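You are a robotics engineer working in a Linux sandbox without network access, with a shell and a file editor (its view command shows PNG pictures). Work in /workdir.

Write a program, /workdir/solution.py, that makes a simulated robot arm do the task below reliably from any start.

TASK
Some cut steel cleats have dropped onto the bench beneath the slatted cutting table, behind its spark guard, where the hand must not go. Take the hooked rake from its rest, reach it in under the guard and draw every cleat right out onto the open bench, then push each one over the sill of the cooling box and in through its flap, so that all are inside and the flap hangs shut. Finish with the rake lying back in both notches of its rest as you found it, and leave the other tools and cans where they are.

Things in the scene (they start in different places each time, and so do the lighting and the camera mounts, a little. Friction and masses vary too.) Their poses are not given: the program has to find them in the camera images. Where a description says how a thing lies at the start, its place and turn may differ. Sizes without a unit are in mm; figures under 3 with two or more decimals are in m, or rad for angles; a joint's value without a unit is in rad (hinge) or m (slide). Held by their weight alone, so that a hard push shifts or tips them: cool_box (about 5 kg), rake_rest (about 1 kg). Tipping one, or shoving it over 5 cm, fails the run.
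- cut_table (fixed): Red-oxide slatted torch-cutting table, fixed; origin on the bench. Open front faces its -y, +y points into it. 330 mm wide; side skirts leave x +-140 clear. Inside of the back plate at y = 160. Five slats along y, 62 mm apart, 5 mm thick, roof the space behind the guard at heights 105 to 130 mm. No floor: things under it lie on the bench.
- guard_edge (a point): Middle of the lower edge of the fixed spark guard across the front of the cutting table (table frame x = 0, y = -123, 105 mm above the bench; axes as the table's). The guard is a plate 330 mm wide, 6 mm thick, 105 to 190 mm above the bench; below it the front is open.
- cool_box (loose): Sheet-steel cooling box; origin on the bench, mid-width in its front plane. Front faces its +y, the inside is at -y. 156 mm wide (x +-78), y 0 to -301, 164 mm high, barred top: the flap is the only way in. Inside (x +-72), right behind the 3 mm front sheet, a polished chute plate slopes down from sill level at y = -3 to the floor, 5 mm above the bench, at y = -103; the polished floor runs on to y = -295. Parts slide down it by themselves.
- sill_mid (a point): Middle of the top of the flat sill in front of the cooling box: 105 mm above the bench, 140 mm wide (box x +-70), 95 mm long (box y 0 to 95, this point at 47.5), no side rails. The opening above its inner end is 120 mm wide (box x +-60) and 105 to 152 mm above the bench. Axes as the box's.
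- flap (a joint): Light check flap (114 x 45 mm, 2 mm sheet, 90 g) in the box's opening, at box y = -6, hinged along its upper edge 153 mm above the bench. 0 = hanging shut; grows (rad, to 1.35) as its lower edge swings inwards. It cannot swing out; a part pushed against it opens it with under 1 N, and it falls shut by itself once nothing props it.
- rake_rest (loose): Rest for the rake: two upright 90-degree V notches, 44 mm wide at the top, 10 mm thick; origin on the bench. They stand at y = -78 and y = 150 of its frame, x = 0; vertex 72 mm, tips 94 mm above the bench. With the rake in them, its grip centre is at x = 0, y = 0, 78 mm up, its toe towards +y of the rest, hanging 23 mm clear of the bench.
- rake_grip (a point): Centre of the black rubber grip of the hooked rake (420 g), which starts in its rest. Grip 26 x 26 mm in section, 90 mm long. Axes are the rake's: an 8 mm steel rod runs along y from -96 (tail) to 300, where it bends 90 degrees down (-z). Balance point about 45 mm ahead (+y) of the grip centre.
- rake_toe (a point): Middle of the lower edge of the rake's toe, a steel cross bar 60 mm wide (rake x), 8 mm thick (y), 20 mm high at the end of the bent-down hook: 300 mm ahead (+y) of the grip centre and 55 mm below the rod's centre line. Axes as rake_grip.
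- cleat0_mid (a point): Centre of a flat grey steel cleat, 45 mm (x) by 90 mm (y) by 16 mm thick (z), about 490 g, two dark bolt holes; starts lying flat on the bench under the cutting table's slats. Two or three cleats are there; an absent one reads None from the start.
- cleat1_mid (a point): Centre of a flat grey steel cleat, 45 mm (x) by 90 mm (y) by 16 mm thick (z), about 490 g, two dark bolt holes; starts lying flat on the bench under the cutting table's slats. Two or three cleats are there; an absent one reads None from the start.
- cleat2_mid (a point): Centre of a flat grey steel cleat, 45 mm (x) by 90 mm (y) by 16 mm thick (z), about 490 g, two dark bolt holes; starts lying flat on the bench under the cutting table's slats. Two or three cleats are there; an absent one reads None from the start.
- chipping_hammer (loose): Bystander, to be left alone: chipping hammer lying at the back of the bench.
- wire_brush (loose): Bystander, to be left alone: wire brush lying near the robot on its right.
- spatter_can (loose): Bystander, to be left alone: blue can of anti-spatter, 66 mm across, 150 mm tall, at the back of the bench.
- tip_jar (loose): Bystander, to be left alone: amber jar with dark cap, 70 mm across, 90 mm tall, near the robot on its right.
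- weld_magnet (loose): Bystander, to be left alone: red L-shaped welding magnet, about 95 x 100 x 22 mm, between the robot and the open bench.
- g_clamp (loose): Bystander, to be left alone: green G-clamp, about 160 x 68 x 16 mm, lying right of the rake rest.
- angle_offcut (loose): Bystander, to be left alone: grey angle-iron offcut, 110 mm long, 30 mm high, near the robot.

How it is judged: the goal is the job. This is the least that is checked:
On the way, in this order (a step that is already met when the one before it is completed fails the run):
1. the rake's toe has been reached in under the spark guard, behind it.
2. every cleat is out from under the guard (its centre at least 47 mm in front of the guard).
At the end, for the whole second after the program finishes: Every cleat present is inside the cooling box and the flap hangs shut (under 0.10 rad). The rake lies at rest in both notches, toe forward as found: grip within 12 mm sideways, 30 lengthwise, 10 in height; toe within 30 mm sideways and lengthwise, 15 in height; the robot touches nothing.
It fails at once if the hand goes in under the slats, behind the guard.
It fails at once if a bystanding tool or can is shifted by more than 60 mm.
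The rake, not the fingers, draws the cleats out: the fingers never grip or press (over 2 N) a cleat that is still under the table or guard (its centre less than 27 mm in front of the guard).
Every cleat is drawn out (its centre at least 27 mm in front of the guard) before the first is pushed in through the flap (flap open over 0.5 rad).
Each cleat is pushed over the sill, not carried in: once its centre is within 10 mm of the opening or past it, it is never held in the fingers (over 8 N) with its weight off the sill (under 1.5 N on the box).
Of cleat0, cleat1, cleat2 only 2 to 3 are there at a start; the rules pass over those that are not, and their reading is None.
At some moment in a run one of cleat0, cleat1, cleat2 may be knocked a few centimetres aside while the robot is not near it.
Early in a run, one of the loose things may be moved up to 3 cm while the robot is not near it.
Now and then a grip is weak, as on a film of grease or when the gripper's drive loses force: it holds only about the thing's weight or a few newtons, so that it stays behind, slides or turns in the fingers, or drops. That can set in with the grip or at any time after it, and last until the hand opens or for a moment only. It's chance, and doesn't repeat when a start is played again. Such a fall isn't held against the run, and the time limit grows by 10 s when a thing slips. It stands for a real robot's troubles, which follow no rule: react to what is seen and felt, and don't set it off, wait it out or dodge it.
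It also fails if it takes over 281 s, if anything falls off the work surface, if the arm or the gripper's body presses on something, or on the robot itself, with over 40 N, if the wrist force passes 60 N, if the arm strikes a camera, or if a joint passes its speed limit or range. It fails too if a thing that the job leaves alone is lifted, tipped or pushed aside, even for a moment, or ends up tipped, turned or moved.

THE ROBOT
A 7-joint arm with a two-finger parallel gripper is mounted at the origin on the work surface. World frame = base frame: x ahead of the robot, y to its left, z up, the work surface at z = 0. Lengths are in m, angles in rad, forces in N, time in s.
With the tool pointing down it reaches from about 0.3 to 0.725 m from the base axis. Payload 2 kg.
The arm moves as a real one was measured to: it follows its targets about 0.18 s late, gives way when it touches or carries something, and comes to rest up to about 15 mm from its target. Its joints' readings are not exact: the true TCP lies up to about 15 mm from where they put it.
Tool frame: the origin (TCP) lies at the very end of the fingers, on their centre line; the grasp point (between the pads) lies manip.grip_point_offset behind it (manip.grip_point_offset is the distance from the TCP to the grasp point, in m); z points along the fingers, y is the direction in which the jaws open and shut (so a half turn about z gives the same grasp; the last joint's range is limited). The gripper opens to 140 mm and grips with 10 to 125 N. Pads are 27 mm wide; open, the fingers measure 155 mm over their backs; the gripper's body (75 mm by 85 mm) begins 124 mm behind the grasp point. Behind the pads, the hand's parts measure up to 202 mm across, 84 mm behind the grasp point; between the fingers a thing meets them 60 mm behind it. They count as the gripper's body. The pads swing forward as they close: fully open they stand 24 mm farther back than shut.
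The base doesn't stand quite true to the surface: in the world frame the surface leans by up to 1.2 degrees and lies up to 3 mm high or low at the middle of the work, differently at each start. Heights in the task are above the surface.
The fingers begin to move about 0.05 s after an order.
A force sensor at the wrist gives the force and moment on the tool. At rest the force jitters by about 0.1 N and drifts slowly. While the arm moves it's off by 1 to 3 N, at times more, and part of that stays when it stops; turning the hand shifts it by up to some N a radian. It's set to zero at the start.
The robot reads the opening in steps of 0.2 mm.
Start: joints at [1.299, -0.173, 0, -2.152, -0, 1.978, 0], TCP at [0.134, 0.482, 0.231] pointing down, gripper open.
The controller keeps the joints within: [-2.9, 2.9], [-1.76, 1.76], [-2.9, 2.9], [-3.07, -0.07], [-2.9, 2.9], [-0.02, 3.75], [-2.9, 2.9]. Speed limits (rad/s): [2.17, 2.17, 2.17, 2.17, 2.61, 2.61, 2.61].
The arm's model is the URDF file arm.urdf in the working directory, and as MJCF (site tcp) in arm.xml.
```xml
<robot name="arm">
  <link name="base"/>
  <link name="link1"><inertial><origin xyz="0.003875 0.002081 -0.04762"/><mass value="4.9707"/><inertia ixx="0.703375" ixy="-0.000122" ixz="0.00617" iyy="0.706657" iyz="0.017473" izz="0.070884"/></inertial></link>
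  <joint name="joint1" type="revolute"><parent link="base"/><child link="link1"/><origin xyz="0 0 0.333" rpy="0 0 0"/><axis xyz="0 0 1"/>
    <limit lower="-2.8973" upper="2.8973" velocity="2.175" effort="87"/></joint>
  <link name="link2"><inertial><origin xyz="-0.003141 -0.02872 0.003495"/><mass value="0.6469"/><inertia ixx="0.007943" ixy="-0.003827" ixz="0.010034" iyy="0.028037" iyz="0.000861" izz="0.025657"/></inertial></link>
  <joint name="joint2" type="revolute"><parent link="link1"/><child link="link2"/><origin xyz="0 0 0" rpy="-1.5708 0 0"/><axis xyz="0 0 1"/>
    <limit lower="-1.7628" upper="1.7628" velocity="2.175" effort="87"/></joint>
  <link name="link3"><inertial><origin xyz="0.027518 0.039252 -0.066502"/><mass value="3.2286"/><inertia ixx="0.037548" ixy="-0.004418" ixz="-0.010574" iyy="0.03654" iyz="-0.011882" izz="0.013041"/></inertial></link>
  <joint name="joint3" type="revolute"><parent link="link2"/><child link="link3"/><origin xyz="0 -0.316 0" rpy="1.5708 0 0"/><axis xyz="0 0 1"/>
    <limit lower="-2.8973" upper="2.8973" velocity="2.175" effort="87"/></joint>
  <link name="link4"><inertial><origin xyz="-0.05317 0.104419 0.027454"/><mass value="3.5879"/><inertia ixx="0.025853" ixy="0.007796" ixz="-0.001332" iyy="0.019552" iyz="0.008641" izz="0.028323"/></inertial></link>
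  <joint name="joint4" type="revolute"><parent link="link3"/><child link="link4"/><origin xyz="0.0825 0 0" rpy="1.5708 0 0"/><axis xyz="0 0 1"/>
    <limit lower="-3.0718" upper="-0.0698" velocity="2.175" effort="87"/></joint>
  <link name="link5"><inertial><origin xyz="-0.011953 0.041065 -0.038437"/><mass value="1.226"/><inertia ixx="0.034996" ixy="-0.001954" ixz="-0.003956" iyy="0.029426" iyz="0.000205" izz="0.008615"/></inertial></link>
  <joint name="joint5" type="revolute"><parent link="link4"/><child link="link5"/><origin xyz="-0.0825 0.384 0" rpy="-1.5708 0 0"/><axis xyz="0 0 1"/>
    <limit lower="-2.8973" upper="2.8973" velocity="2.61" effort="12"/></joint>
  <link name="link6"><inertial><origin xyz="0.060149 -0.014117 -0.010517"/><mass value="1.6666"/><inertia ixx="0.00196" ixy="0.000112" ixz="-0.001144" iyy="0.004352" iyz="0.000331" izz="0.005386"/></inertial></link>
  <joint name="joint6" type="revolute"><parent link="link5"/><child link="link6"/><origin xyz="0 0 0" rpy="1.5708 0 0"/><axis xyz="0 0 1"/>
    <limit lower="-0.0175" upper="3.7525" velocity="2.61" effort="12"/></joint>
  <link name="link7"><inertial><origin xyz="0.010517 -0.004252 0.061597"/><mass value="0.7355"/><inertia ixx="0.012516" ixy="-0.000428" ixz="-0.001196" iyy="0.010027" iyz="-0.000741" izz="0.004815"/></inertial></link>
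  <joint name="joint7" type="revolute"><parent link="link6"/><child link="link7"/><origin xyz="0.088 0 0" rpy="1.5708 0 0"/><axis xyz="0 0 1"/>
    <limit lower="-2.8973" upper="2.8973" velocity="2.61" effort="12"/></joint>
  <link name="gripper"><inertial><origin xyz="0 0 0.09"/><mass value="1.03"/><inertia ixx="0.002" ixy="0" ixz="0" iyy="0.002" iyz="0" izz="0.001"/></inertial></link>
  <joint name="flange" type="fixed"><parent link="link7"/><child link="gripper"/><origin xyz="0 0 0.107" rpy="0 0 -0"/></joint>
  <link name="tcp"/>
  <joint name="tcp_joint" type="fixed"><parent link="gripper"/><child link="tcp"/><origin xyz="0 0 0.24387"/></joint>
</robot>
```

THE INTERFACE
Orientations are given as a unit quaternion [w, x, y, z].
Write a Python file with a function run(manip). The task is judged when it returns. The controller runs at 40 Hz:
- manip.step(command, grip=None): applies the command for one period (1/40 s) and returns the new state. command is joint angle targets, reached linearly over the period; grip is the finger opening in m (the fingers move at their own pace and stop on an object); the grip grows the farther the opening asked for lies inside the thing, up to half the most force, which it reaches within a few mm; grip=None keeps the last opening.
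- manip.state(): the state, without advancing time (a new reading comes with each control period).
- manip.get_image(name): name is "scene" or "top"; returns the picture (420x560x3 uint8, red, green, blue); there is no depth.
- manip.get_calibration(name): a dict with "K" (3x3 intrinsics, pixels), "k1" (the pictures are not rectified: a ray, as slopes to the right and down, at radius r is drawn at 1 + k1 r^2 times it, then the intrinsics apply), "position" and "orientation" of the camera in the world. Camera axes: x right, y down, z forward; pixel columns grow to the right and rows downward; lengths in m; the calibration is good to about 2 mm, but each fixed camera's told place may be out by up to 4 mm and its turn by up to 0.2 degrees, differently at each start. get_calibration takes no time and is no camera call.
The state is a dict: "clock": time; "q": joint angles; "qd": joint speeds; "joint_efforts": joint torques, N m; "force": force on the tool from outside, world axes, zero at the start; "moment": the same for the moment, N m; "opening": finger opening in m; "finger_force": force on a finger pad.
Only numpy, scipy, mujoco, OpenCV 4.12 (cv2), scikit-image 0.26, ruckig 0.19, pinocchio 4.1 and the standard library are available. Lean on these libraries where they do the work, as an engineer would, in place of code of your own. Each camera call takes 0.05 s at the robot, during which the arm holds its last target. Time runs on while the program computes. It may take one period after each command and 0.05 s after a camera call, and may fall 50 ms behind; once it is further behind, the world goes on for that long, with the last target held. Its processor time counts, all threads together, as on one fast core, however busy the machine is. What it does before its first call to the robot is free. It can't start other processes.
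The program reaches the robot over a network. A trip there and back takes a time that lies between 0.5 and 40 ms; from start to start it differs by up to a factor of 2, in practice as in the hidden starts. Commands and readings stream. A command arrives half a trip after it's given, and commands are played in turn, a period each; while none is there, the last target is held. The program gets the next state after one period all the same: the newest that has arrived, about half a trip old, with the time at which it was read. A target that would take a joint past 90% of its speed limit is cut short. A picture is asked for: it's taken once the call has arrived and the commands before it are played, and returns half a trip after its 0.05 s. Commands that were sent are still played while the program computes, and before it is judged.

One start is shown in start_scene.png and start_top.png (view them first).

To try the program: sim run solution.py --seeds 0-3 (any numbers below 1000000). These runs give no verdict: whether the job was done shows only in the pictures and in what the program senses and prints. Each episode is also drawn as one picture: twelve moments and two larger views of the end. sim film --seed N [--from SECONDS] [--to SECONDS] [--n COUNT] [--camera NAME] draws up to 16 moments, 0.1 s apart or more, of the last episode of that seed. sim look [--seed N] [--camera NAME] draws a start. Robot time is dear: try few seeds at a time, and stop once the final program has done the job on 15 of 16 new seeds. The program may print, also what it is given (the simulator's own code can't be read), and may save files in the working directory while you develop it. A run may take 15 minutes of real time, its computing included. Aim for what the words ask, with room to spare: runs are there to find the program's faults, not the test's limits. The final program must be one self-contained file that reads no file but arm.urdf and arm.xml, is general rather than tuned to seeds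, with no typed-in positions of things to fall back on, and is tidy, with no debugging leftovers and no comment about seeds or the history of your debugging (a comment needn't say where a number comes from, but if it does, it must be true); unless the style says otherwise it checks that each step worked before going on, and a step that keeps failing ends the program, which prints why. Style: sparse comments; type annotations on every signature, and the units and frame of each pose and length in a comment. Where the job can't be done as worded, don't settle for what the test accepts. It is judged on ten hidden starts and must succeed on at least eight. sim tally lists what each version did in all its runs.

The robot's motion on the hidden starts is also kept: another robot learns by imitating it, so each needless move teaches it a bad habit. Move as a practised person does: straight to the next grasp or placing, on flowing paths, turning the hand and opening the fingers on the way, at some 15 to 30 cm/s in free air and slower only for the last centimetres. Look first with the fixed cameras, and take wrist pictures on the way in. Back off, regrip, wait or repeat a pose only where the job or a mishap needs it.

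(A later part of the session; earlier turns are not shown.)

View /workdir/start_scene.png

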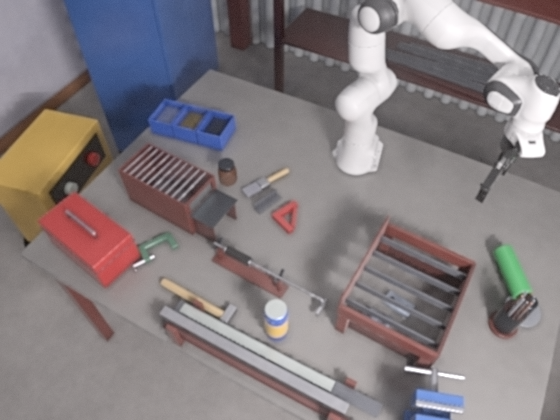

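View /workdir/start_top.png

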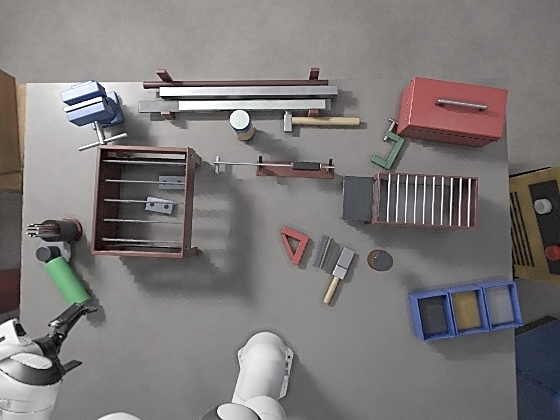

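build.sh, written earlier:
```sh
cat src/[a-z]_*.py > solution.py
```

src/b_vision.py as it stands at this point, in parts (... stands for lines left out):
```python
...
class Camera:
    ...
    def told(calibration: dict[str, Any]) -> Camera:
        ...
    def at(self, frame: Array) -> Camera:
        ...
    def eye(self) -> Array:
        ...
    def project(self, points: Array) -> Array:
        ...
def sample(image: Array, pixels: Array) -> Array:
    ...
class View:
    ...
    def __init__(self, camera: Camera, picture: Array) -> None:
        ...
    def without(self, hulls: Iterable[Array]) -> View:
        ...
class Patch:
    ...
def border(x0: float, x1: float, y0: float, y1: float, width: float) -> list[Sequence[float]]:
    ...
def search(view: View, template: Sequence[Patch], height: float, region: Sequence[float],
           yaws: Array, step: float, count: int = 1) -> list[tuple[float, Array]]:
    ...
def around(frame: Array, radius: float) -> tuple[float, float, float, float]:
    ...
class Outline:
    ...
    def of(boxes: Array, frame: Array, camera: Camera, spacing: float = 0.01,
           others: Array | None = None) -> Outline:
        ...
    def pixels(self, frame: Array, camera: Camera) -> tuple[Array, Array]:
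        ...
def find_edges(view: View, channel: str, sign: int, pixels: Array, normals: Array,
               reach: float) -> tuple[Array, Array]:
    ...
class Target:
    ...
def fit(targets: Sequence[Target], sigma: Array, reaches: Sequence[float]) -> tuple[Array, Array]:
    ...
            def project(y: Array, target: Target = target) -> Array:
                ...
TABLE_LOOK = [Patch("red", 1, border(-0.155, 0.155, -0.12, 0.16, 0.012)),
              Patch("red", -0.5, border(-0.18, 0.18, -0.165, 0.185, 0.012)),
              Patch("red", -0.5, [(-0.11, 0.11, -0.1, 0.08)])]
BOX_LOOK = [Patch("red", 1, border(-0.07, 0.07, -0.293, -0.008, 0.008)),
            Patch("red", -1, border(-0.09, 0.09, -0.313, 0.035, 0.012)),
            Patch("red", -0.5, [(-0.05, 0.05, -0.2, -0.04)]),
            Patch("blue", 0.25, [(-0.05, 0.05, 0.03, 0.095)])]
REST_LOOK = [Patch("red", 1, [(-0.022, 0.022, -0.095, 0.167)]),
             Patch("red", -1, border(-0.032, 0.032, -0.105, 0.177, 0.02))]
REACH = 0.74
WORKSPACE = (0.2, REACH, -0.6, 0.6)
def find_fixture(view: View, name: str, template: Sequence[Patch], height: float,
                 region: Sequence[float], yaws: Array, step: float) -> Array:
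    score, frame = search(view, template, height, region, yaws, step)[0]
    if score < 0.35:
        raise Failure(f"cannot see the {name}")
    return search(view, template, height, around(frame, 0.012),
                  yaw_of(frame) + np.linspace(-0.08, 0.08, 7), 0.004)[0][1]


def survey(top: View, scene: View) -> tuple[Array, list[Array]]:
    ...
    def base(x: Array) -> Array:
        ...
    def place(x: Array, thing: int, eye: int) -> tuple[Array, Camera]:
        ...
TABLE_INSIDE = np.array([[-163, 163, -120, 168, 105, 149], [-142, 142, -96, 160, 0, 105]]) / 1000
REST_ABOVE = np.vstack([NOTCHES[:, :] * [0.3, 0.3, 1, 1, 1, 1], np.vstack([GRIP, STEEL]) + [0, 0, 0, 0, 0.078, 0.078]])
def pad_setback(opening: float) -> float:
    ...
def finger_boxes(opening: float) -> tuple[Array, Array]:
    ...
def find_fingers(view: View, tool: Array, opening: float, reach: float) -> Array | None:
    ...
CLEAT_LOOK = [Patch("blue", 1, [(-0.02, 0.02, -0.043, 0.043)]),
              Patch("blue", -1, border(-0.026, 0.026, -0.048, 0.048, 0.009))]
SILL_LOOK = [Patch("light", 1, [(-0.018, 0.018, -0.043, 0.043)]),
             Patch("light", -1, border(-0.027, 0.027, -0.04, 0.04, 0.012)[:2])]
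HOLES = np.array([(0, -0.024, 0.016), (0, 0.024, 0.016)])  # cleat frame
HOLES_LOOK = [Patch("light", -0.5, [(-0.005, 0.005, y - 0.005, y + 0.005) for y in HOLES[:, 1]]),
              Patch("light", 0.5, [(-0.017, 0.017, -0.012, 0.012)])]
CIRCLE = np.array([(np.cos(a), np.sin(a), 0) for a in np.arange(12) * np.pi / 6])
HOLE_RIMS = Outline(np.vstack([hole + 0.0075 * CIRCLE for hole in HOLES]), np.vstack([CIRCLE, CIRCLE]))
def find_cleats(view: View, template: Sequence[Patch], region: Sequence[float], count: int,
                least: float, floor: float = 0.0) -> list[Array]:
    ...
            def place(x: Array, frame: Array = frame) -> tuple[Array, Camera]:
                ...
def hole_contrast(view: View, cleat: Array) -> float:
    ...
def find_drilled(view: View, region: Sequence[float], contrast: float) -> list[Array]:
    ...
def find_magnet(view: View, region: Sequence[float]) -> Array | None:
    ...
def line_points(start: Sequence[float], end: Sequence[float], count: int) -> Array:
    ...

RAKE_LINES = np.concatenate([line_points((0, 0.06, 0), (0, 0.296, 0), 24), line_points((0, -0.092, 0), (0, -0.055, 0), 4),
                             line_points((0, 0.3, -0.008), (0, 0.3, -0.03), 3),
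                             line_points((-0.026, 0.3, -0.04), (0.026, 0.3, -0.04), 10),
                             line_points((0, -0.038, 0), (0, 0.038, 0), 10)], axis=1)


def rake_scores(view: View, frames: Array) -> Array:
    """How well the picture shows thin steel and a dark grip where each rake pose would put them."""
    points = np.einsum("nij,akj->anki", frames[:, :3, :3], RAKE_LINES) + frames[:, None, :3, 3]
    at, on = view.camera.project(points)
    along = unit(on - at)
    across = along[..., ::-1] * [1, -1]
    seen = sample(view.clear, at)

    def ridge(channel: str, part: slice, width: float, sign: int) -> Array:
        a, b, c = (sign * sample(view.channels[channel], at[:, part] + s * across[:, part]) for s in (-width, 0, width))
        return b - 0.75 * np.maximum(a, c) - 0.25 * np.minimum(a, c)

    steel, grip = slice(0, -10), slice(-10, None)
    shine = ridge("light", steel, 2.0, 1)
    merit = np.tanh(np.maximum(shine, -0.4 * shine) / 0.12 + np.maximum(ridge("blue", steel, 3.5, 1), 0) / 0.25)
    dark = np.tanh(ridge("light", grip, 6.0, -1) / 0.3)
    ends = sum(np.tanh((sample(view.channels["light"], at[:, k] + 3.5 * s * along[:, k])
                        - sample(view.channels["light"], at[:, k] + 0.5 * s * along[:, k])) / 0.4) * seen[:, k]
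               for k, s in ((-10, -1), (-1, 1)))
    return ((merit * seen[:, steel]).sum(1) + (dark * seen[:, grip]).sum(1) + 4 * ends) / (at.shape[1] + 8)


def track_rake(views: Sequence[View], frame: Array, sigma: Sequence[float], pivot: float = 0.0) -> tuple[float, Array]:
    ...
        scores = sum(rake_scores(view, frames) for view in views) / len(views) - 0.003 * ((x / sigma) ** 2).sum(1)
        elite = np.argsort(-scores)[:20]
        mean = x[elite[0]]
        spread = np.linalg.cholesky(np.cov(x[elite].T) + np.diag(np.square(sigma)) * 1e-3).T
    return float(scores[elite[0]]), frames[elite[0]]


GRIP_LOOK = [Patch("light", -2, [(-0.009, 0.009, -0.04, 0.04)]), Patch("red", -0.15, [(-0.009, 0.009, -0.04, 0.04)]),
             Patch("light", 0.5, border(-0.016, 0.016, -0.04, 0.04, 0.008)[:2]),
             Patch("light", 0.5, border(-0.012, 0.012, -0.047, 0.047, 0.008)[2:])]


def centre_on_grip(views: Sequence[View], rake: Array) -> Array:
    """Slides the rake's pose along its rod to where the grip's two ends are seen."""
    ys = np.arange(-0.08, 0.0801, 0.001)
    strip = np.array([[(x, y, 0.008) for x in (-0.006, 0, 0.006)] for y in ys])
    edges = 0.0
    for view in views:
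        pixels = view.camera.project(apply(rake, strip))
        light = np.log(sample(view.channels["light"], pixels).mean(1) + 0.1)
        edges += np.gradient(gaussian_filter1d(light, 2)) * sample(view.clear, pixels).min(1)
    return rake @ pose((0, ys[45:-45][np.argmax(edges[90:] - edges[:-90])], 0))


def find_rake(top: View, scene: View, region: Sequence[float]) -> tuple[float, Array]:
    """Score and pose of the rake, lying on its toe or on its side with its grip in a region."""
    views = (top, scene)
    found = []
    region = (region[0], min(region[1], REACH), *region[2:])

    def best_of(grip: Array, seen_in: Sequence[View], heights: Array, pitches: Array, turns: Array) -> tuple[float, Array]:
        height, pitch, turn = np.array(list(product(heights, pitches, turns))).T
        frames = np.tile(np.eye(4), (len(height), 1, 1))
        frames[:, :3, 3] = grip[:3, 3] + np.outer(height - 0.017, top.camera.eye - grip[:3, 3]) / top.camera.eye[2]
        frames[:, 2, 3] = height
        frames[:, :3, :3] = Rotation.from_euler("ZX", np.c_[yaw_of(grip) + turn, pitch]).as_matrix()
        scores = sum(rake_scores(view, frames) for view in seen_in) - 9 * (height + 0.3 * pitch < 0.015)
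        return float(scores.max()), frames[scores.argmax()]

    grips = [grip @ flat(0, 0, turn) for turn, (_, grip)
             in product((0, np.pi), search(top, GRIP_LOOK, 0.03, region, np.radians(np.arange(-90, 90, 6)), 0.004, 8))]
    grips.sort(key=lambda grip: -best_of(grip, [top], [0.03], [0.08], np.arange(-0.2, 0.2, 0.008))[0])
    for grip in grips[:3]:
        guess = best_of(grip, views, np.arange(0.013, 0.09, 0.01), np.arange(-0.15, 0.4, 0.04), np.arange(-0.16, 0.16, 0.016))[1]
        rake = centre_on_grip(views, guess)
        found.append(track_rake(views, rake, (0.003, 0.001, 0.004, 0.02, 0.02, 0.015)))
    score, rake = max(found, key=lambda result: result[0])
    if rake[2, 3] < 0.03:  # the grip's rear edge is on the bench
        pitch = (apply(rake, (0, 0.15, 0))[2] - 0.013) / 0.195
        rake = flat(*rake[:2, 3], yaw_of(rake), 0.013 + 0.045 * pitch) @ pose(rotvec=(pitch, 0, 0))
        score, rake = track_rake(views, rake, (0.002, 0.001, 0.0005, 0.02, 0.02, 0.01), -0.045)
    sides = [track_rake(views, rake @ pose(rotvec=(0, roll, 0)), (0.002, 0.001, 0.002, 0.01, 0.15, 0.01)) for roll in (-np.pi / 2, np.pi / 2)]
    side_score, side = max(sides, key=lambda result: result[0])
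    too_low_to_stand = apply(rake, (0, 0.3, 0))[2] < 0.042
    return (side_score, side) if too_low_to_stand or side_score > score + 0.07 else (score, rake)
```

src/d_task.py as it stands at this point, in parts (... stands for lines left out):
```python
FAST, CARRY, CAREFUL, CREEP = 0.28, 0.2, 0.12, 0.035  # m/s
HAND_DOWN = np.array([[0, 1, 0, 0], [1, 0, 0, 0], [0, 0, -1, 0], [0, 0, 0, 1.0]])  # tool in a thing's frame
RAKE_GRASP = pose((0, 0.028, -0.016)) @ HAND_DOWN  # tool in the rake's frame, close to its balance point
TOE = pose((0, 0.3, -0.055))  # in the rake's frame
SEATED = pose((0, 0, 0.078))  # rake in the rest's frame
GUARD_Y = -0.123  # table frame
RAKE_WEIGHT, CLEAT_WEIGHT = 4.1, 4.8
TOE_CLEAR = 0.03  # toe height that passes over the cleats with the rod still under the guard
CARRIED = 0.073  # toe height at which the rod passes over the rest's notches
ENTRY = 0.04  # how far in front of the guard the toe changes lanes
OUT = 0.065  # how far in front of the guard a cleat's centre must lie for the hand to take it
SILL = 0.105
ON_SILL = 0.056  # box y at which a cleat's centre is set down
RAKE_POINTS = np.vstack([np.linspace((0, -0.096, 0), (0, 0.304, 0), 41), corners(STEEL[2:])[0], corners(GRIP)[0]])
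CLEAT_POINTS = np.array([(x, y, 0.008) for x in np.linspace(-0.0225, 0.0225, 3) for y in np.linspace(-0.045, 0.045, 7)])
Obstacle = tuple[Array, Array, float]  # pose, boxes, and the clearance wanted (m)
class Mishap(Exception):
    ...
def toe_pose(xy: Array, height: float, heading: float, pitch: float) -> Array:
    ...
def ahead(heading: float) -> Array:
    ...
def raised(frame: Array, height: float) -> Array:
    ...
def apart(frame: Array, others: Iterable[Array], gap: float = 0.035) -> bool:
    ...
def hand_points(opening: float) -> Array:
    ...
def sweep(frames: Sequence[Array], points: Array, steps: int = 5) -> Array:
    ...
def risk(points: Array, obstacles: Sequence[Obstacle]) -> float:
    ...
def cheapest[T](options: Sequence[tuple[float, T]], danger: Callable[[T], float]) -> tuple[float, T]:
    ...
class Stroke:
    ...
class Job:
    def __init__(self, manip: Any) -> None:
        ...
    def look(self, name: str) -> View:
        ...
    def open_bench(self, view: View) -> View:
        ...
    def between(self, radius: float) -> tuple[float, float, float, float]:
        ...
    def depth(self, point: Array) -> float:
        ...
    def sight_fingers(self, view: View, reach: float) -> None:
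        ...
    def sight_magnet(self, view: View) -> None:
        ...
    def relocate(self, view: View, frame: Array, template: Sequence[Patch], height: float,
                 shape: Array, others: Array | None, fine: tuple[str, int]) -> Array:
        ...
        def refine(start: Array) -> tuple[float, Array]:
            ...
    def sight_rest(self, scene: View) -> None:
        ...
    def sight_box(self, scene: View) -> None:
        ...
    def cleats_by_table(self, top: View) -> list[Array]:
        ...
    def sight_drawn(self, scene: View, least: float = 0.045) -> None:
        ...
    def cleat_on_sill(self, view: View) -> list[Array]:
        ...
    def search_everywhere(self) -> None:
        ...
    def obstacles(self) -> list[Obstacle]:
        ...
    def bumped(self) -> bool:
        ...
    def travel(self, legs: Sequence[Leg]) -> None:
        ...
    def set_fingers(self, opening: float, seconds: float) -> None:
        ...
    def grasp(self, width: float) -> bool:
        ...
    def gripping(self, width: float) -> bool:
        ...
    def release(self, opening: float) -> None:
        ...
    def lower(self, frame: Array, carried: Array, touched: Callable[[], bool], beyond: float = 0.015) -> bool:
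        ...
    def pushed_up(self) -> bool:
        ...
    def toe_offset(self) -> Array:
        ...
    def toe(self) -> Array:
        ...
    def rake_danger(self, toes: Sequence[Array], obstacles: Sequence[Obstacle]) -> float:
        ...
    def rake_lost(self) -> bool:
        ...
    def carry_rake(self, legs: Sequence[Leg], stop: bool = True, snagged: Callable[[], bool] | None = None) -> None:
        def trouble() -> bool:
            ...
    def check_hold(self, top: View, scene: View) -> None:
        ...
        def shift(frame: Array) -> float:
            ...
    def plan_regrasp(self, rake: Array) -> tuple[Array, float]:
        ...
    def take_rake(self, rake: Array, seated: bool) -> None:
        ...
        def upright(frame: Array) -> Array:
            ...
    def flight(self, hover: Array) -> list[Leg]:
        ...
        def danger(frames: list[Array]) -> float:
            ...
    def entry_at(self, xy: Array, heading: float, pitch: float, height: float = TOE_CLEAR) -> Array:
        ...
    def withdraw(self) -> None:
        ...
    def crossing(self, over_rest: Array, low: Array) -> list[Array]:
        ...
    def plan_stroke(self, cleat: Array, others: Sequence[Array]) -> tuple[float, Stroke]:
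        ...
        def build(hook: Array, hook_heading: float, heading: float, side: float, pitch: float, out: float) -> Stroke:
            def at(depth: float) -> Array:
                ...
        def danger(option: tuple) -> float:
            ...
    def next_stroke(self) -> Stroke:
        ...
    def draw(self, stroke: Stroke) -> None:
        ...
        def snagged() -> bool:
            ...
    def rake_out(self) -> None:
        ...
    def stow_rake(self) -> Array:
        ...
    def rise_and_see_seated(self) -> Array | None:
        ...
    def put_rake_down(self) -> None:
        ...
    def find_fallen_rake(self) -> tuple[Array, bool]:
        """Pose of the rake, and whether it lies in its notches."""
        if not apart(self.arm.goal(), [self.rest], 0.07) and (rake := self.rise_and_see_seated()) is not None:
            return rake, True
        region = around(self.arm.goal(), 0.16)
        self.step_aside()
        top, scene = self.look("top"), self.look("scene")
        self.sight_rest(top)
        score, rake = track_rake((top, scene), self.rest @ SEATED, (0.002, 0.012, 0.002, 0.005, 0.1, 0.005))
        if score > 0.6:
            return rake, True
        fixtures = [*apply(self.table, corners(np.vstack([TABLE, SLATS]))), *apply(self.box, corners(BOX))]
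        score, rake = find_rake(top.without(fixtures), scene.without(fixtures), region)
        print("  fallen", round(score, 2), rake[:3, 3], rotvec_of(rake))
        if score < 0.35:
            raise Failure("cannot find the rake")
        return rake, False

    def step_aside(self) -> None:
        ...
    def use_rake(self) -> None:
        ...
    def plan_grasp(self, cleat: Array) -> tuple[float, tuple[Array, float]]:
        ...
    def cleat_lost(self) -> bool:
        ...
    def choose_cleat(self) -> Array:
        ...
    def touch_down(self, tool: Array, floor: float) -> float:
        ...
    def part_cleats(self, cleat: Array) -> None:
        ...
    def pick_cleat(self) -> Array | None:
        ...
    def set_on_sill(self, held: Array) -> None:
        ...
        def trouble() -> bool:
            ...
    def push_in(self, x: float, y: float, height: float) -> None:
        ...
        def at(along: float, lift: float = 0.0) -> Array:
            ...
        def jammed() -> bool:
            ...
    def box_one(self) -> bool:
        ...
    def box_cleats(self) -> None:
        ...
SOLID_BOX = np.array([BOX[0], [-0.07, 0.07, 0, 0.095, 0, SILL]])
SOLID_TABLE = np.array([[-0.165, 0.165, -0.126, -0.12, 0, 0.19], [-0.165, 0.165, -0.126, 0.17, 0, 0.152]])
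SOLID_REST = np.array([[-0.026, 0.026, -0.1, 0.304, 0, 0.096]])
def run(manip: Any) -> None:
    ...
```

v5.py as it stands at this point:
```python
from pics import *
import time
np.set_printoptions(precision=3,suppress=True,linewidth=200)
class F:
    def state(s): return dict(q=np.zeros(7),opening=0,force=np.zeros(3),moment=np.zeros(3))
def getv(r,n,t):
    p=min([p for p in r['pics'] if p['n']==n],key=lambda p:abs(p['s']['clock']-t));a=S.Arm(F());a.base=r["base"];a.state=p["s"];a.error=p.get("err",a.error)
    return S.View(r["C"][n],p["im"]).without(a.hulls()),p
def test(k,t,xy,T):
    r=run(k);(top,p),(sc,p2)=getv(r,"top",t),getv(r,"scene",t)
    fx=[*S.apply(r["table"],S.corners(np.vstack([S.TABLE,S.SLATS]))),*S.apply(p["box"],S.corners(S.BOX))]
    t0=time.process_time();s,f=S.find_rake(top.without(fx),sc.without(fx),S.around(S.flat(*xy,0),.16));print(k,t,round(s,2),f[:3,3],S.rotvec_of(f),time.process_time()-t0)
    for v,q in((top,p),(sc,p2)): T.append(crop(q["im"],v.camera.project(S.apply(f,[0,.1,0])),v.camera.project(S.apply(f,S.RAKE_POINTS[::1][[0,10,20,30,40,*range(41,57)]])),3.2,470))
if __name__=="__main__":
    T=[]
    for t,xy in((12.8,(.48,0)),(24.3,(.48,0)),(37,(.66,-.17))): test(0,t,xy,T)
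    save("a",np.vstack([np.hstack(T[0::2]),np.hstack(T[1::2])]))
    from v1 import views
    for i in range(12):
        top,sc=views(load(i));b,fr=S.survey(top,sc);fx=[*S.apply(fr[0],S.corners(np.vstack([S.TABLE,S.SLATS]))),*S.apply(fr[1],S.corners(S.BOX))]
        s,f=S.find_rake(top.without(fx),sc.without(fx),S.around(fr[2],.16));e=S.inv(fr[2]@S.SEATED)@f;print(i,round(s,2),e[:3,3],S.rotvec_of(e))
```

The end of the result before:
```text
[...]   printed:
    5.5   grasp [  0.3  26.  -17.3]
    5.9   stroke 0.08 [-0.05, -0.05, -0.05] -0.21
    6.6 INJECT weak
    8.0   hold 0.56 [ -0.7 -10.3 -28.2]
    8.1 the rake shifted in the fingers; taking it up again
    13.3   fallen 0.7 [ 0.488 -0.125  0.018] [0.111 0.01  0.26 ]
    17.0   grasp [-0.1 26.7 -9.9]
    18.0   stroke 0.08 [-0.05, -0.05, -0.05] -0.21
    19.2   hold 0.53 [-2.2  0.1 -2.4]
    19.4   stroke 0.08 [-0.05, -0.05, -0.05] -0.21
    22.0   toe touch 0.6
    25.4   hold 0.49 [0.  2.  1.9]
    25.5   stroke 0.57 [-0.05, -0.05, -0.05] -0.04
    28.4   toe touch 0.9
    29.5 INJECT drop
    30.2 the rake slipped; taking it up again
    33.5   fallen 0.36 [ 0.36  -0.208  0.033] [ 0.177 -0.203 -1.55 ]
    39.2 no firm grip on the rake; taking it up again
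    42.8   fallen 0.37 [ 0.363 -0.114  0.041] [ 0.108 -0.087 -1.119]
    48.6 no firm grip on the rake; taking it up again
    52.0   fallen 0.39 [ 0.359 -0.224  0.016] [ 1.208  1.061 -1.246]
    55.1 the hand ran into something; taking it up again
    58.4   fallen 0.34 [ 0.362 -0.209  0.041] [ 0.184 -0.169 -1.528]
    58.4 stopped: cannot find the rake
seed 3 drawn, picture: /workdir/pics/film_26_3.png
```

```bash
cd /workdir; cat > v9.py <<'E'
from v5 import *
r=run(3);T=[]
for t in (32.7,42):
  (top,p),(sc,p2)=getv(r,"top",t),getv(r,"scene",t)
  l=min(r["log"],key=lambda l:abs(l["s"]["clock"]-30.3));a=S.Arm(F());a.base=r["base"];print(a.tool_at(l["s"]["q"],l["err"])[:3,3])
  fx=[*S.apply(r["table"],S.corners(np.vstack([S.TABLE,S.SLATS]))),*S.apply(p["box"],S.corners(S.BOX))];top=top.without(fx)
  pts=[]
  for s,g in S.search(top,S.GRIP_LOOK,.03,S.around(S.flat(.33,-.04,0),.16),np.radians(np.arange(-90,90,6)),.004,8):
    print(round(s,2),g[:2,3],S.yaw_of(g));pts+=list(top.camera.project(S.apply(g,np.linspace((0,-.045,.03),(0,.045,.03),8))))
  T+=[crop((p["im"]*(.5+.5*top.clear[...,None])).astype(np.uint8),top.camera.project(np.array([.33,0,0])),pts,5,900)]
save("a",np.hstack(T))
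E
python v9.py
```

View /workdir/pics/a.png

```text
[ 0.317 -0.105  0.059]
-0.29 [ 0.334 -0.08 ] -1.1519173063162575
-0.33 [ 0.366 -0.116] -0.9424777960769379
-0.37 [ 0.314 -0.04 ] 0.4188790204786391
-0.48 [0.258 0.12 ] -0.5235987755982988
-0.51 [ 0.358 -0.2  ] 1.4660765716752369
-0.53 [0.342 0.   ] -1.0471975511965976
-0.54 [ 0.278 -0.06 ] 0.4188790204786391
-0.56 [0.266 0.008] 1.4660765716752369
[ 0.317 -0.105  0.059]
-0.28 [ 0.334 -0.072] -1.2566370614359172
-0.35 [ 0.318 -0.012] -0.3141592653589793
-0.35 [ 0.366 -0.112] -0.9424777960769379
-0.49 [0.258 0.12 ] -0.5235987755982988
-0.53 [ 0.278 -0.004] 1.2566370614359172
-0.54 [ 0.39  -0.044] -0.8377580409572782
-0.59 [0.254 0.052] -0.3141592653589793
-0.61 [0.386 0.008] 1.2566370614359172
```

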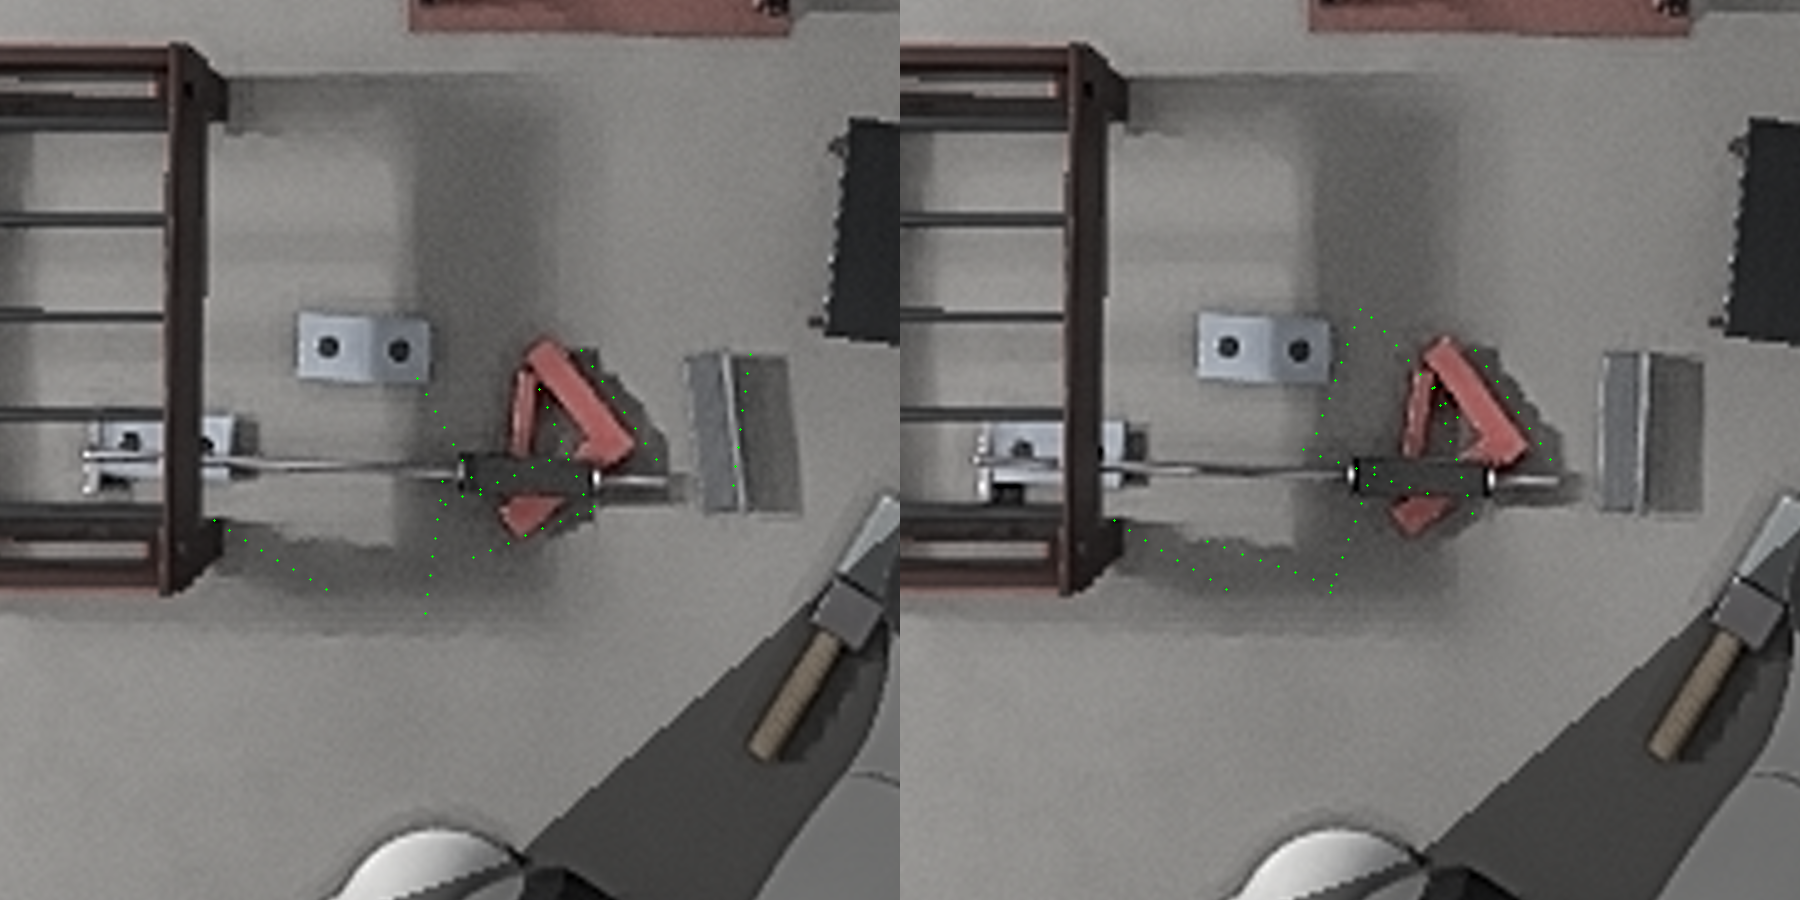

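```bash
cd /workdir; python - <<'E'
s=open("src/b_vision.py").read()
a=s.index("GRIP_LOOK =");b=s.index("def centre_on_grip")
s=s[:a]+s[b:]
a=s.index("def find_rake(");b=s.index("    score, rake = max(found")
s=s[:a]+'''def scan_for_rake(top: View, near: Array) -> list[Array]:
    """The likeliest poses of a level rake, 30 mm up, whose place and heading are roughly those of `near`."""
    xs, ys = np.arange(-0.15, 0.15, 0.0017), np.arange(-0.26, 0.46, 0.004)
    grid = np.stack([*np.meshgrid(xs, ys), np.zeros((len(ys), len(xs)))], -1).astype(np.float32)
    along = np.arange(-0.1, 0.3, 0.004)[:, None]
    rod, grip = ((np.abs(along - 0.12) < 0.2) & (np.abs(along) > 0.055)) / 70, (np.abs(along) < 0.04) / 50
    peaks = []
    for turn in np.arange(-0.6, 0.6, 0.014):
        frame = flat(*near[:2, 3], yaw_of(near) + turn, 0.03)
        points = apply(frame, grid)
        pixels = top.camera.project(points)
        light, clear = sample(top.channels["light"], pixels), sample(top.clear, pixels)
        shine = np.tanh(ridge(np.roll(light, 4, 1), light, np.roll(light, -4, 1)) / 0.15)
        dark = np.tanh(ridge(-np.roll(light, 12, 1), -light, -np.roll(light, -12, 1)) / 0.3)
        score = sum(cv2.matchTemplate(image * clear, kernel.astype(np.float32), cv2.TM_CCORR)
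                    for image, kernel in ((shine, rod), (dark, grip)))
        score[points[25:25 + len(score), :, 0] > REACH] = -1
        j, i = np.unravel_index(score[:, 12:-12].argmax(), score[:, 12:-12].shape)
        peaks.append((score[j, i + 12], frame @ pose((xs[i + 12], ys[j + 25], 0))))
    found: list[Array] = []
    for _, frame in sorted(peaks, key=lambda peak: -peak[0]):
        if all(np.abs(apply(inv(other) @ frame, [(0, 0, 0), (0, 0.3, 0)])[:, 0]).max() > 0.025 for other in found):
            found.append(frame)
    return found[:3]


def find_rake(top: View, scene: View, near: Array) -> tuple[float, Array]:
    """Score and pose of a rake that has come to lie on its toe or its side, roughly at `near`."""
    views = (top, scene)
    height, pitch, turn = np.array(list(product(np.arange(0.013, 0.09, 0.008), np.arange(-0.15, 0.4, 0.035),
                                                np.arange(-0.08, 0.081, 0.016)))).T
    found = []
    for level in scan_for_rake(top, near):
        level = centre_on_grip([top], level)
        frames = np.tile(np.eye(4), (len(height), 1, 1))
        frames[:, :3, 3] = level[:3, 3] + np.outer(height - 0.03, top.camera.eye - level[:3, 3]) / (top.camera.eye[2] - 0.03)
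        frames[:, :3, :3] = Rotation.from_euler("ZX", np.c_[yaw_of(level) + turn, pitch]).as_matrix()
        scores = sum(rake_scores(view, frames) for view in views) - 9 * (height + 0.3 * pitch < 0.015)
        rake = centre_on_grip(views, frames[scores.argmax()])
        found.append(track_rake(views, rake, (0.003, 0.001, 0.004, 0.02, 0.02, 0.015)))
'''+s[b:]
s=s.replace('''    def ridge(channel: str, part: slice, width: float, sign: int) -> Array:
        a, b, c = (sign * sample(view.channels[channel], at[:, part] + s * across[:, part]) for s in (-width, 0, width))
        return b - 0.75 * np.maximum(a, c) - 0.25 * np.minimum(a, c)
''','''    def crest(channel: str, part: slice, width: float, sign: int) -> Array:
        return ridge(*(sign * sample(view.channels[channel], at[:, part] + s * across[:, part]) for s in (-width, 0, width)))
''').replace('ridge("','crest("').replace('''def rake_scores(''','''def ridge(left: Array, middle: Array, right: Array) -> Array:
    return middle - 0.75 * np.maximum(left, right) - 0.25 * np.minimum(left, right)


def rake_scores(''')
open("src/b_vision.py","w").write(s)
s=open("src/d_task.py").read()
s=s.replace("region = around(self.arm.goal(), 0.16)","near = self.arm.goal() @ inv(RAKE_GRASP)").replace("scene.without(fixtures), region)","scene.without(fixtures), near)").replace("if score < 0.35:\n            raise Failure(\"cannot find","if score < 0.42:\n            raise Failure(\"cannot find")
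open("src/d_task.py","w").write(s)
E
sh build.sh; sed -i 's/S.around(S.flat(\*xy,0),.16)/S.flat(*xy,0)/; s/S.around(fr\[2\],.16)/fr[2]@S.flat(-.05,.04,.2)/' v5.py;  python -c "
from v5 import *
T=[];test(3,32.7,(.32,-.13),T);test(3,42,(.32,-.13),T);test(3,12.5,(.45,-.15),T);test(3,57.5,(.32,-.13),T)
save('b',np.vstack([np.hstack(T[0::2]),np.hstack(T[1::2])]))"; python v5.py | tail -12 | cut -c1-60
```

View /workdir/pics/b.png

```text
3 32.7 0.51 [ 0.315 -0.055  0.015] [-0.    -1.859  0.008] 0.672800311
3 42 0.55 [ 0.313 -0.05   0.016] [ 0.023 -1.527 -0.061] 0.6477338410000002
3 12.5 0.7 [ 0.488 -0.125  0.018] [0.109 0.01  0.26 ] 0.6596535660000002
3 57.5 0.53 [ 0.313 -0.051  0.015] [-0.01  -1.518 -0.026] 0.654883468
0 0.85 [ 0. -0.  0.] [-0.   -0.01  0.01]
1 0.89 [ 0. -0. -0.] [ 0.01 -0.01 -0.01]
2 0.84 [-0. -0. -0.] [ 0.01 -0.01 -0.  ]
3 0.81 [ 0. -0. -0.] [0.02 0.   0.  ]
4 0.84 [ 0. -0. -0.] [0.01 0.01 0.01]
5 0.86 [ 0. -0.  0.] [0.02 0.01 0.  ]
6 0.83 [ 0. -0. -0.] [-0.    0.01  0.01]
7 0.74 [ 0. -0.  0.] [0.   0.01 0.01]
8 0.88 [ 0. -0.  0.] [-0.   -0.01  0.  ]
9 0.81 [0. 0. 0.] [ 0. -0. -0.]
10 0.85 [ 0. -0. -0.] [-0. -0.  0.]
11 0.87 [ 0. -0.  0.] [ 0.   -0.01 -0.01]
```

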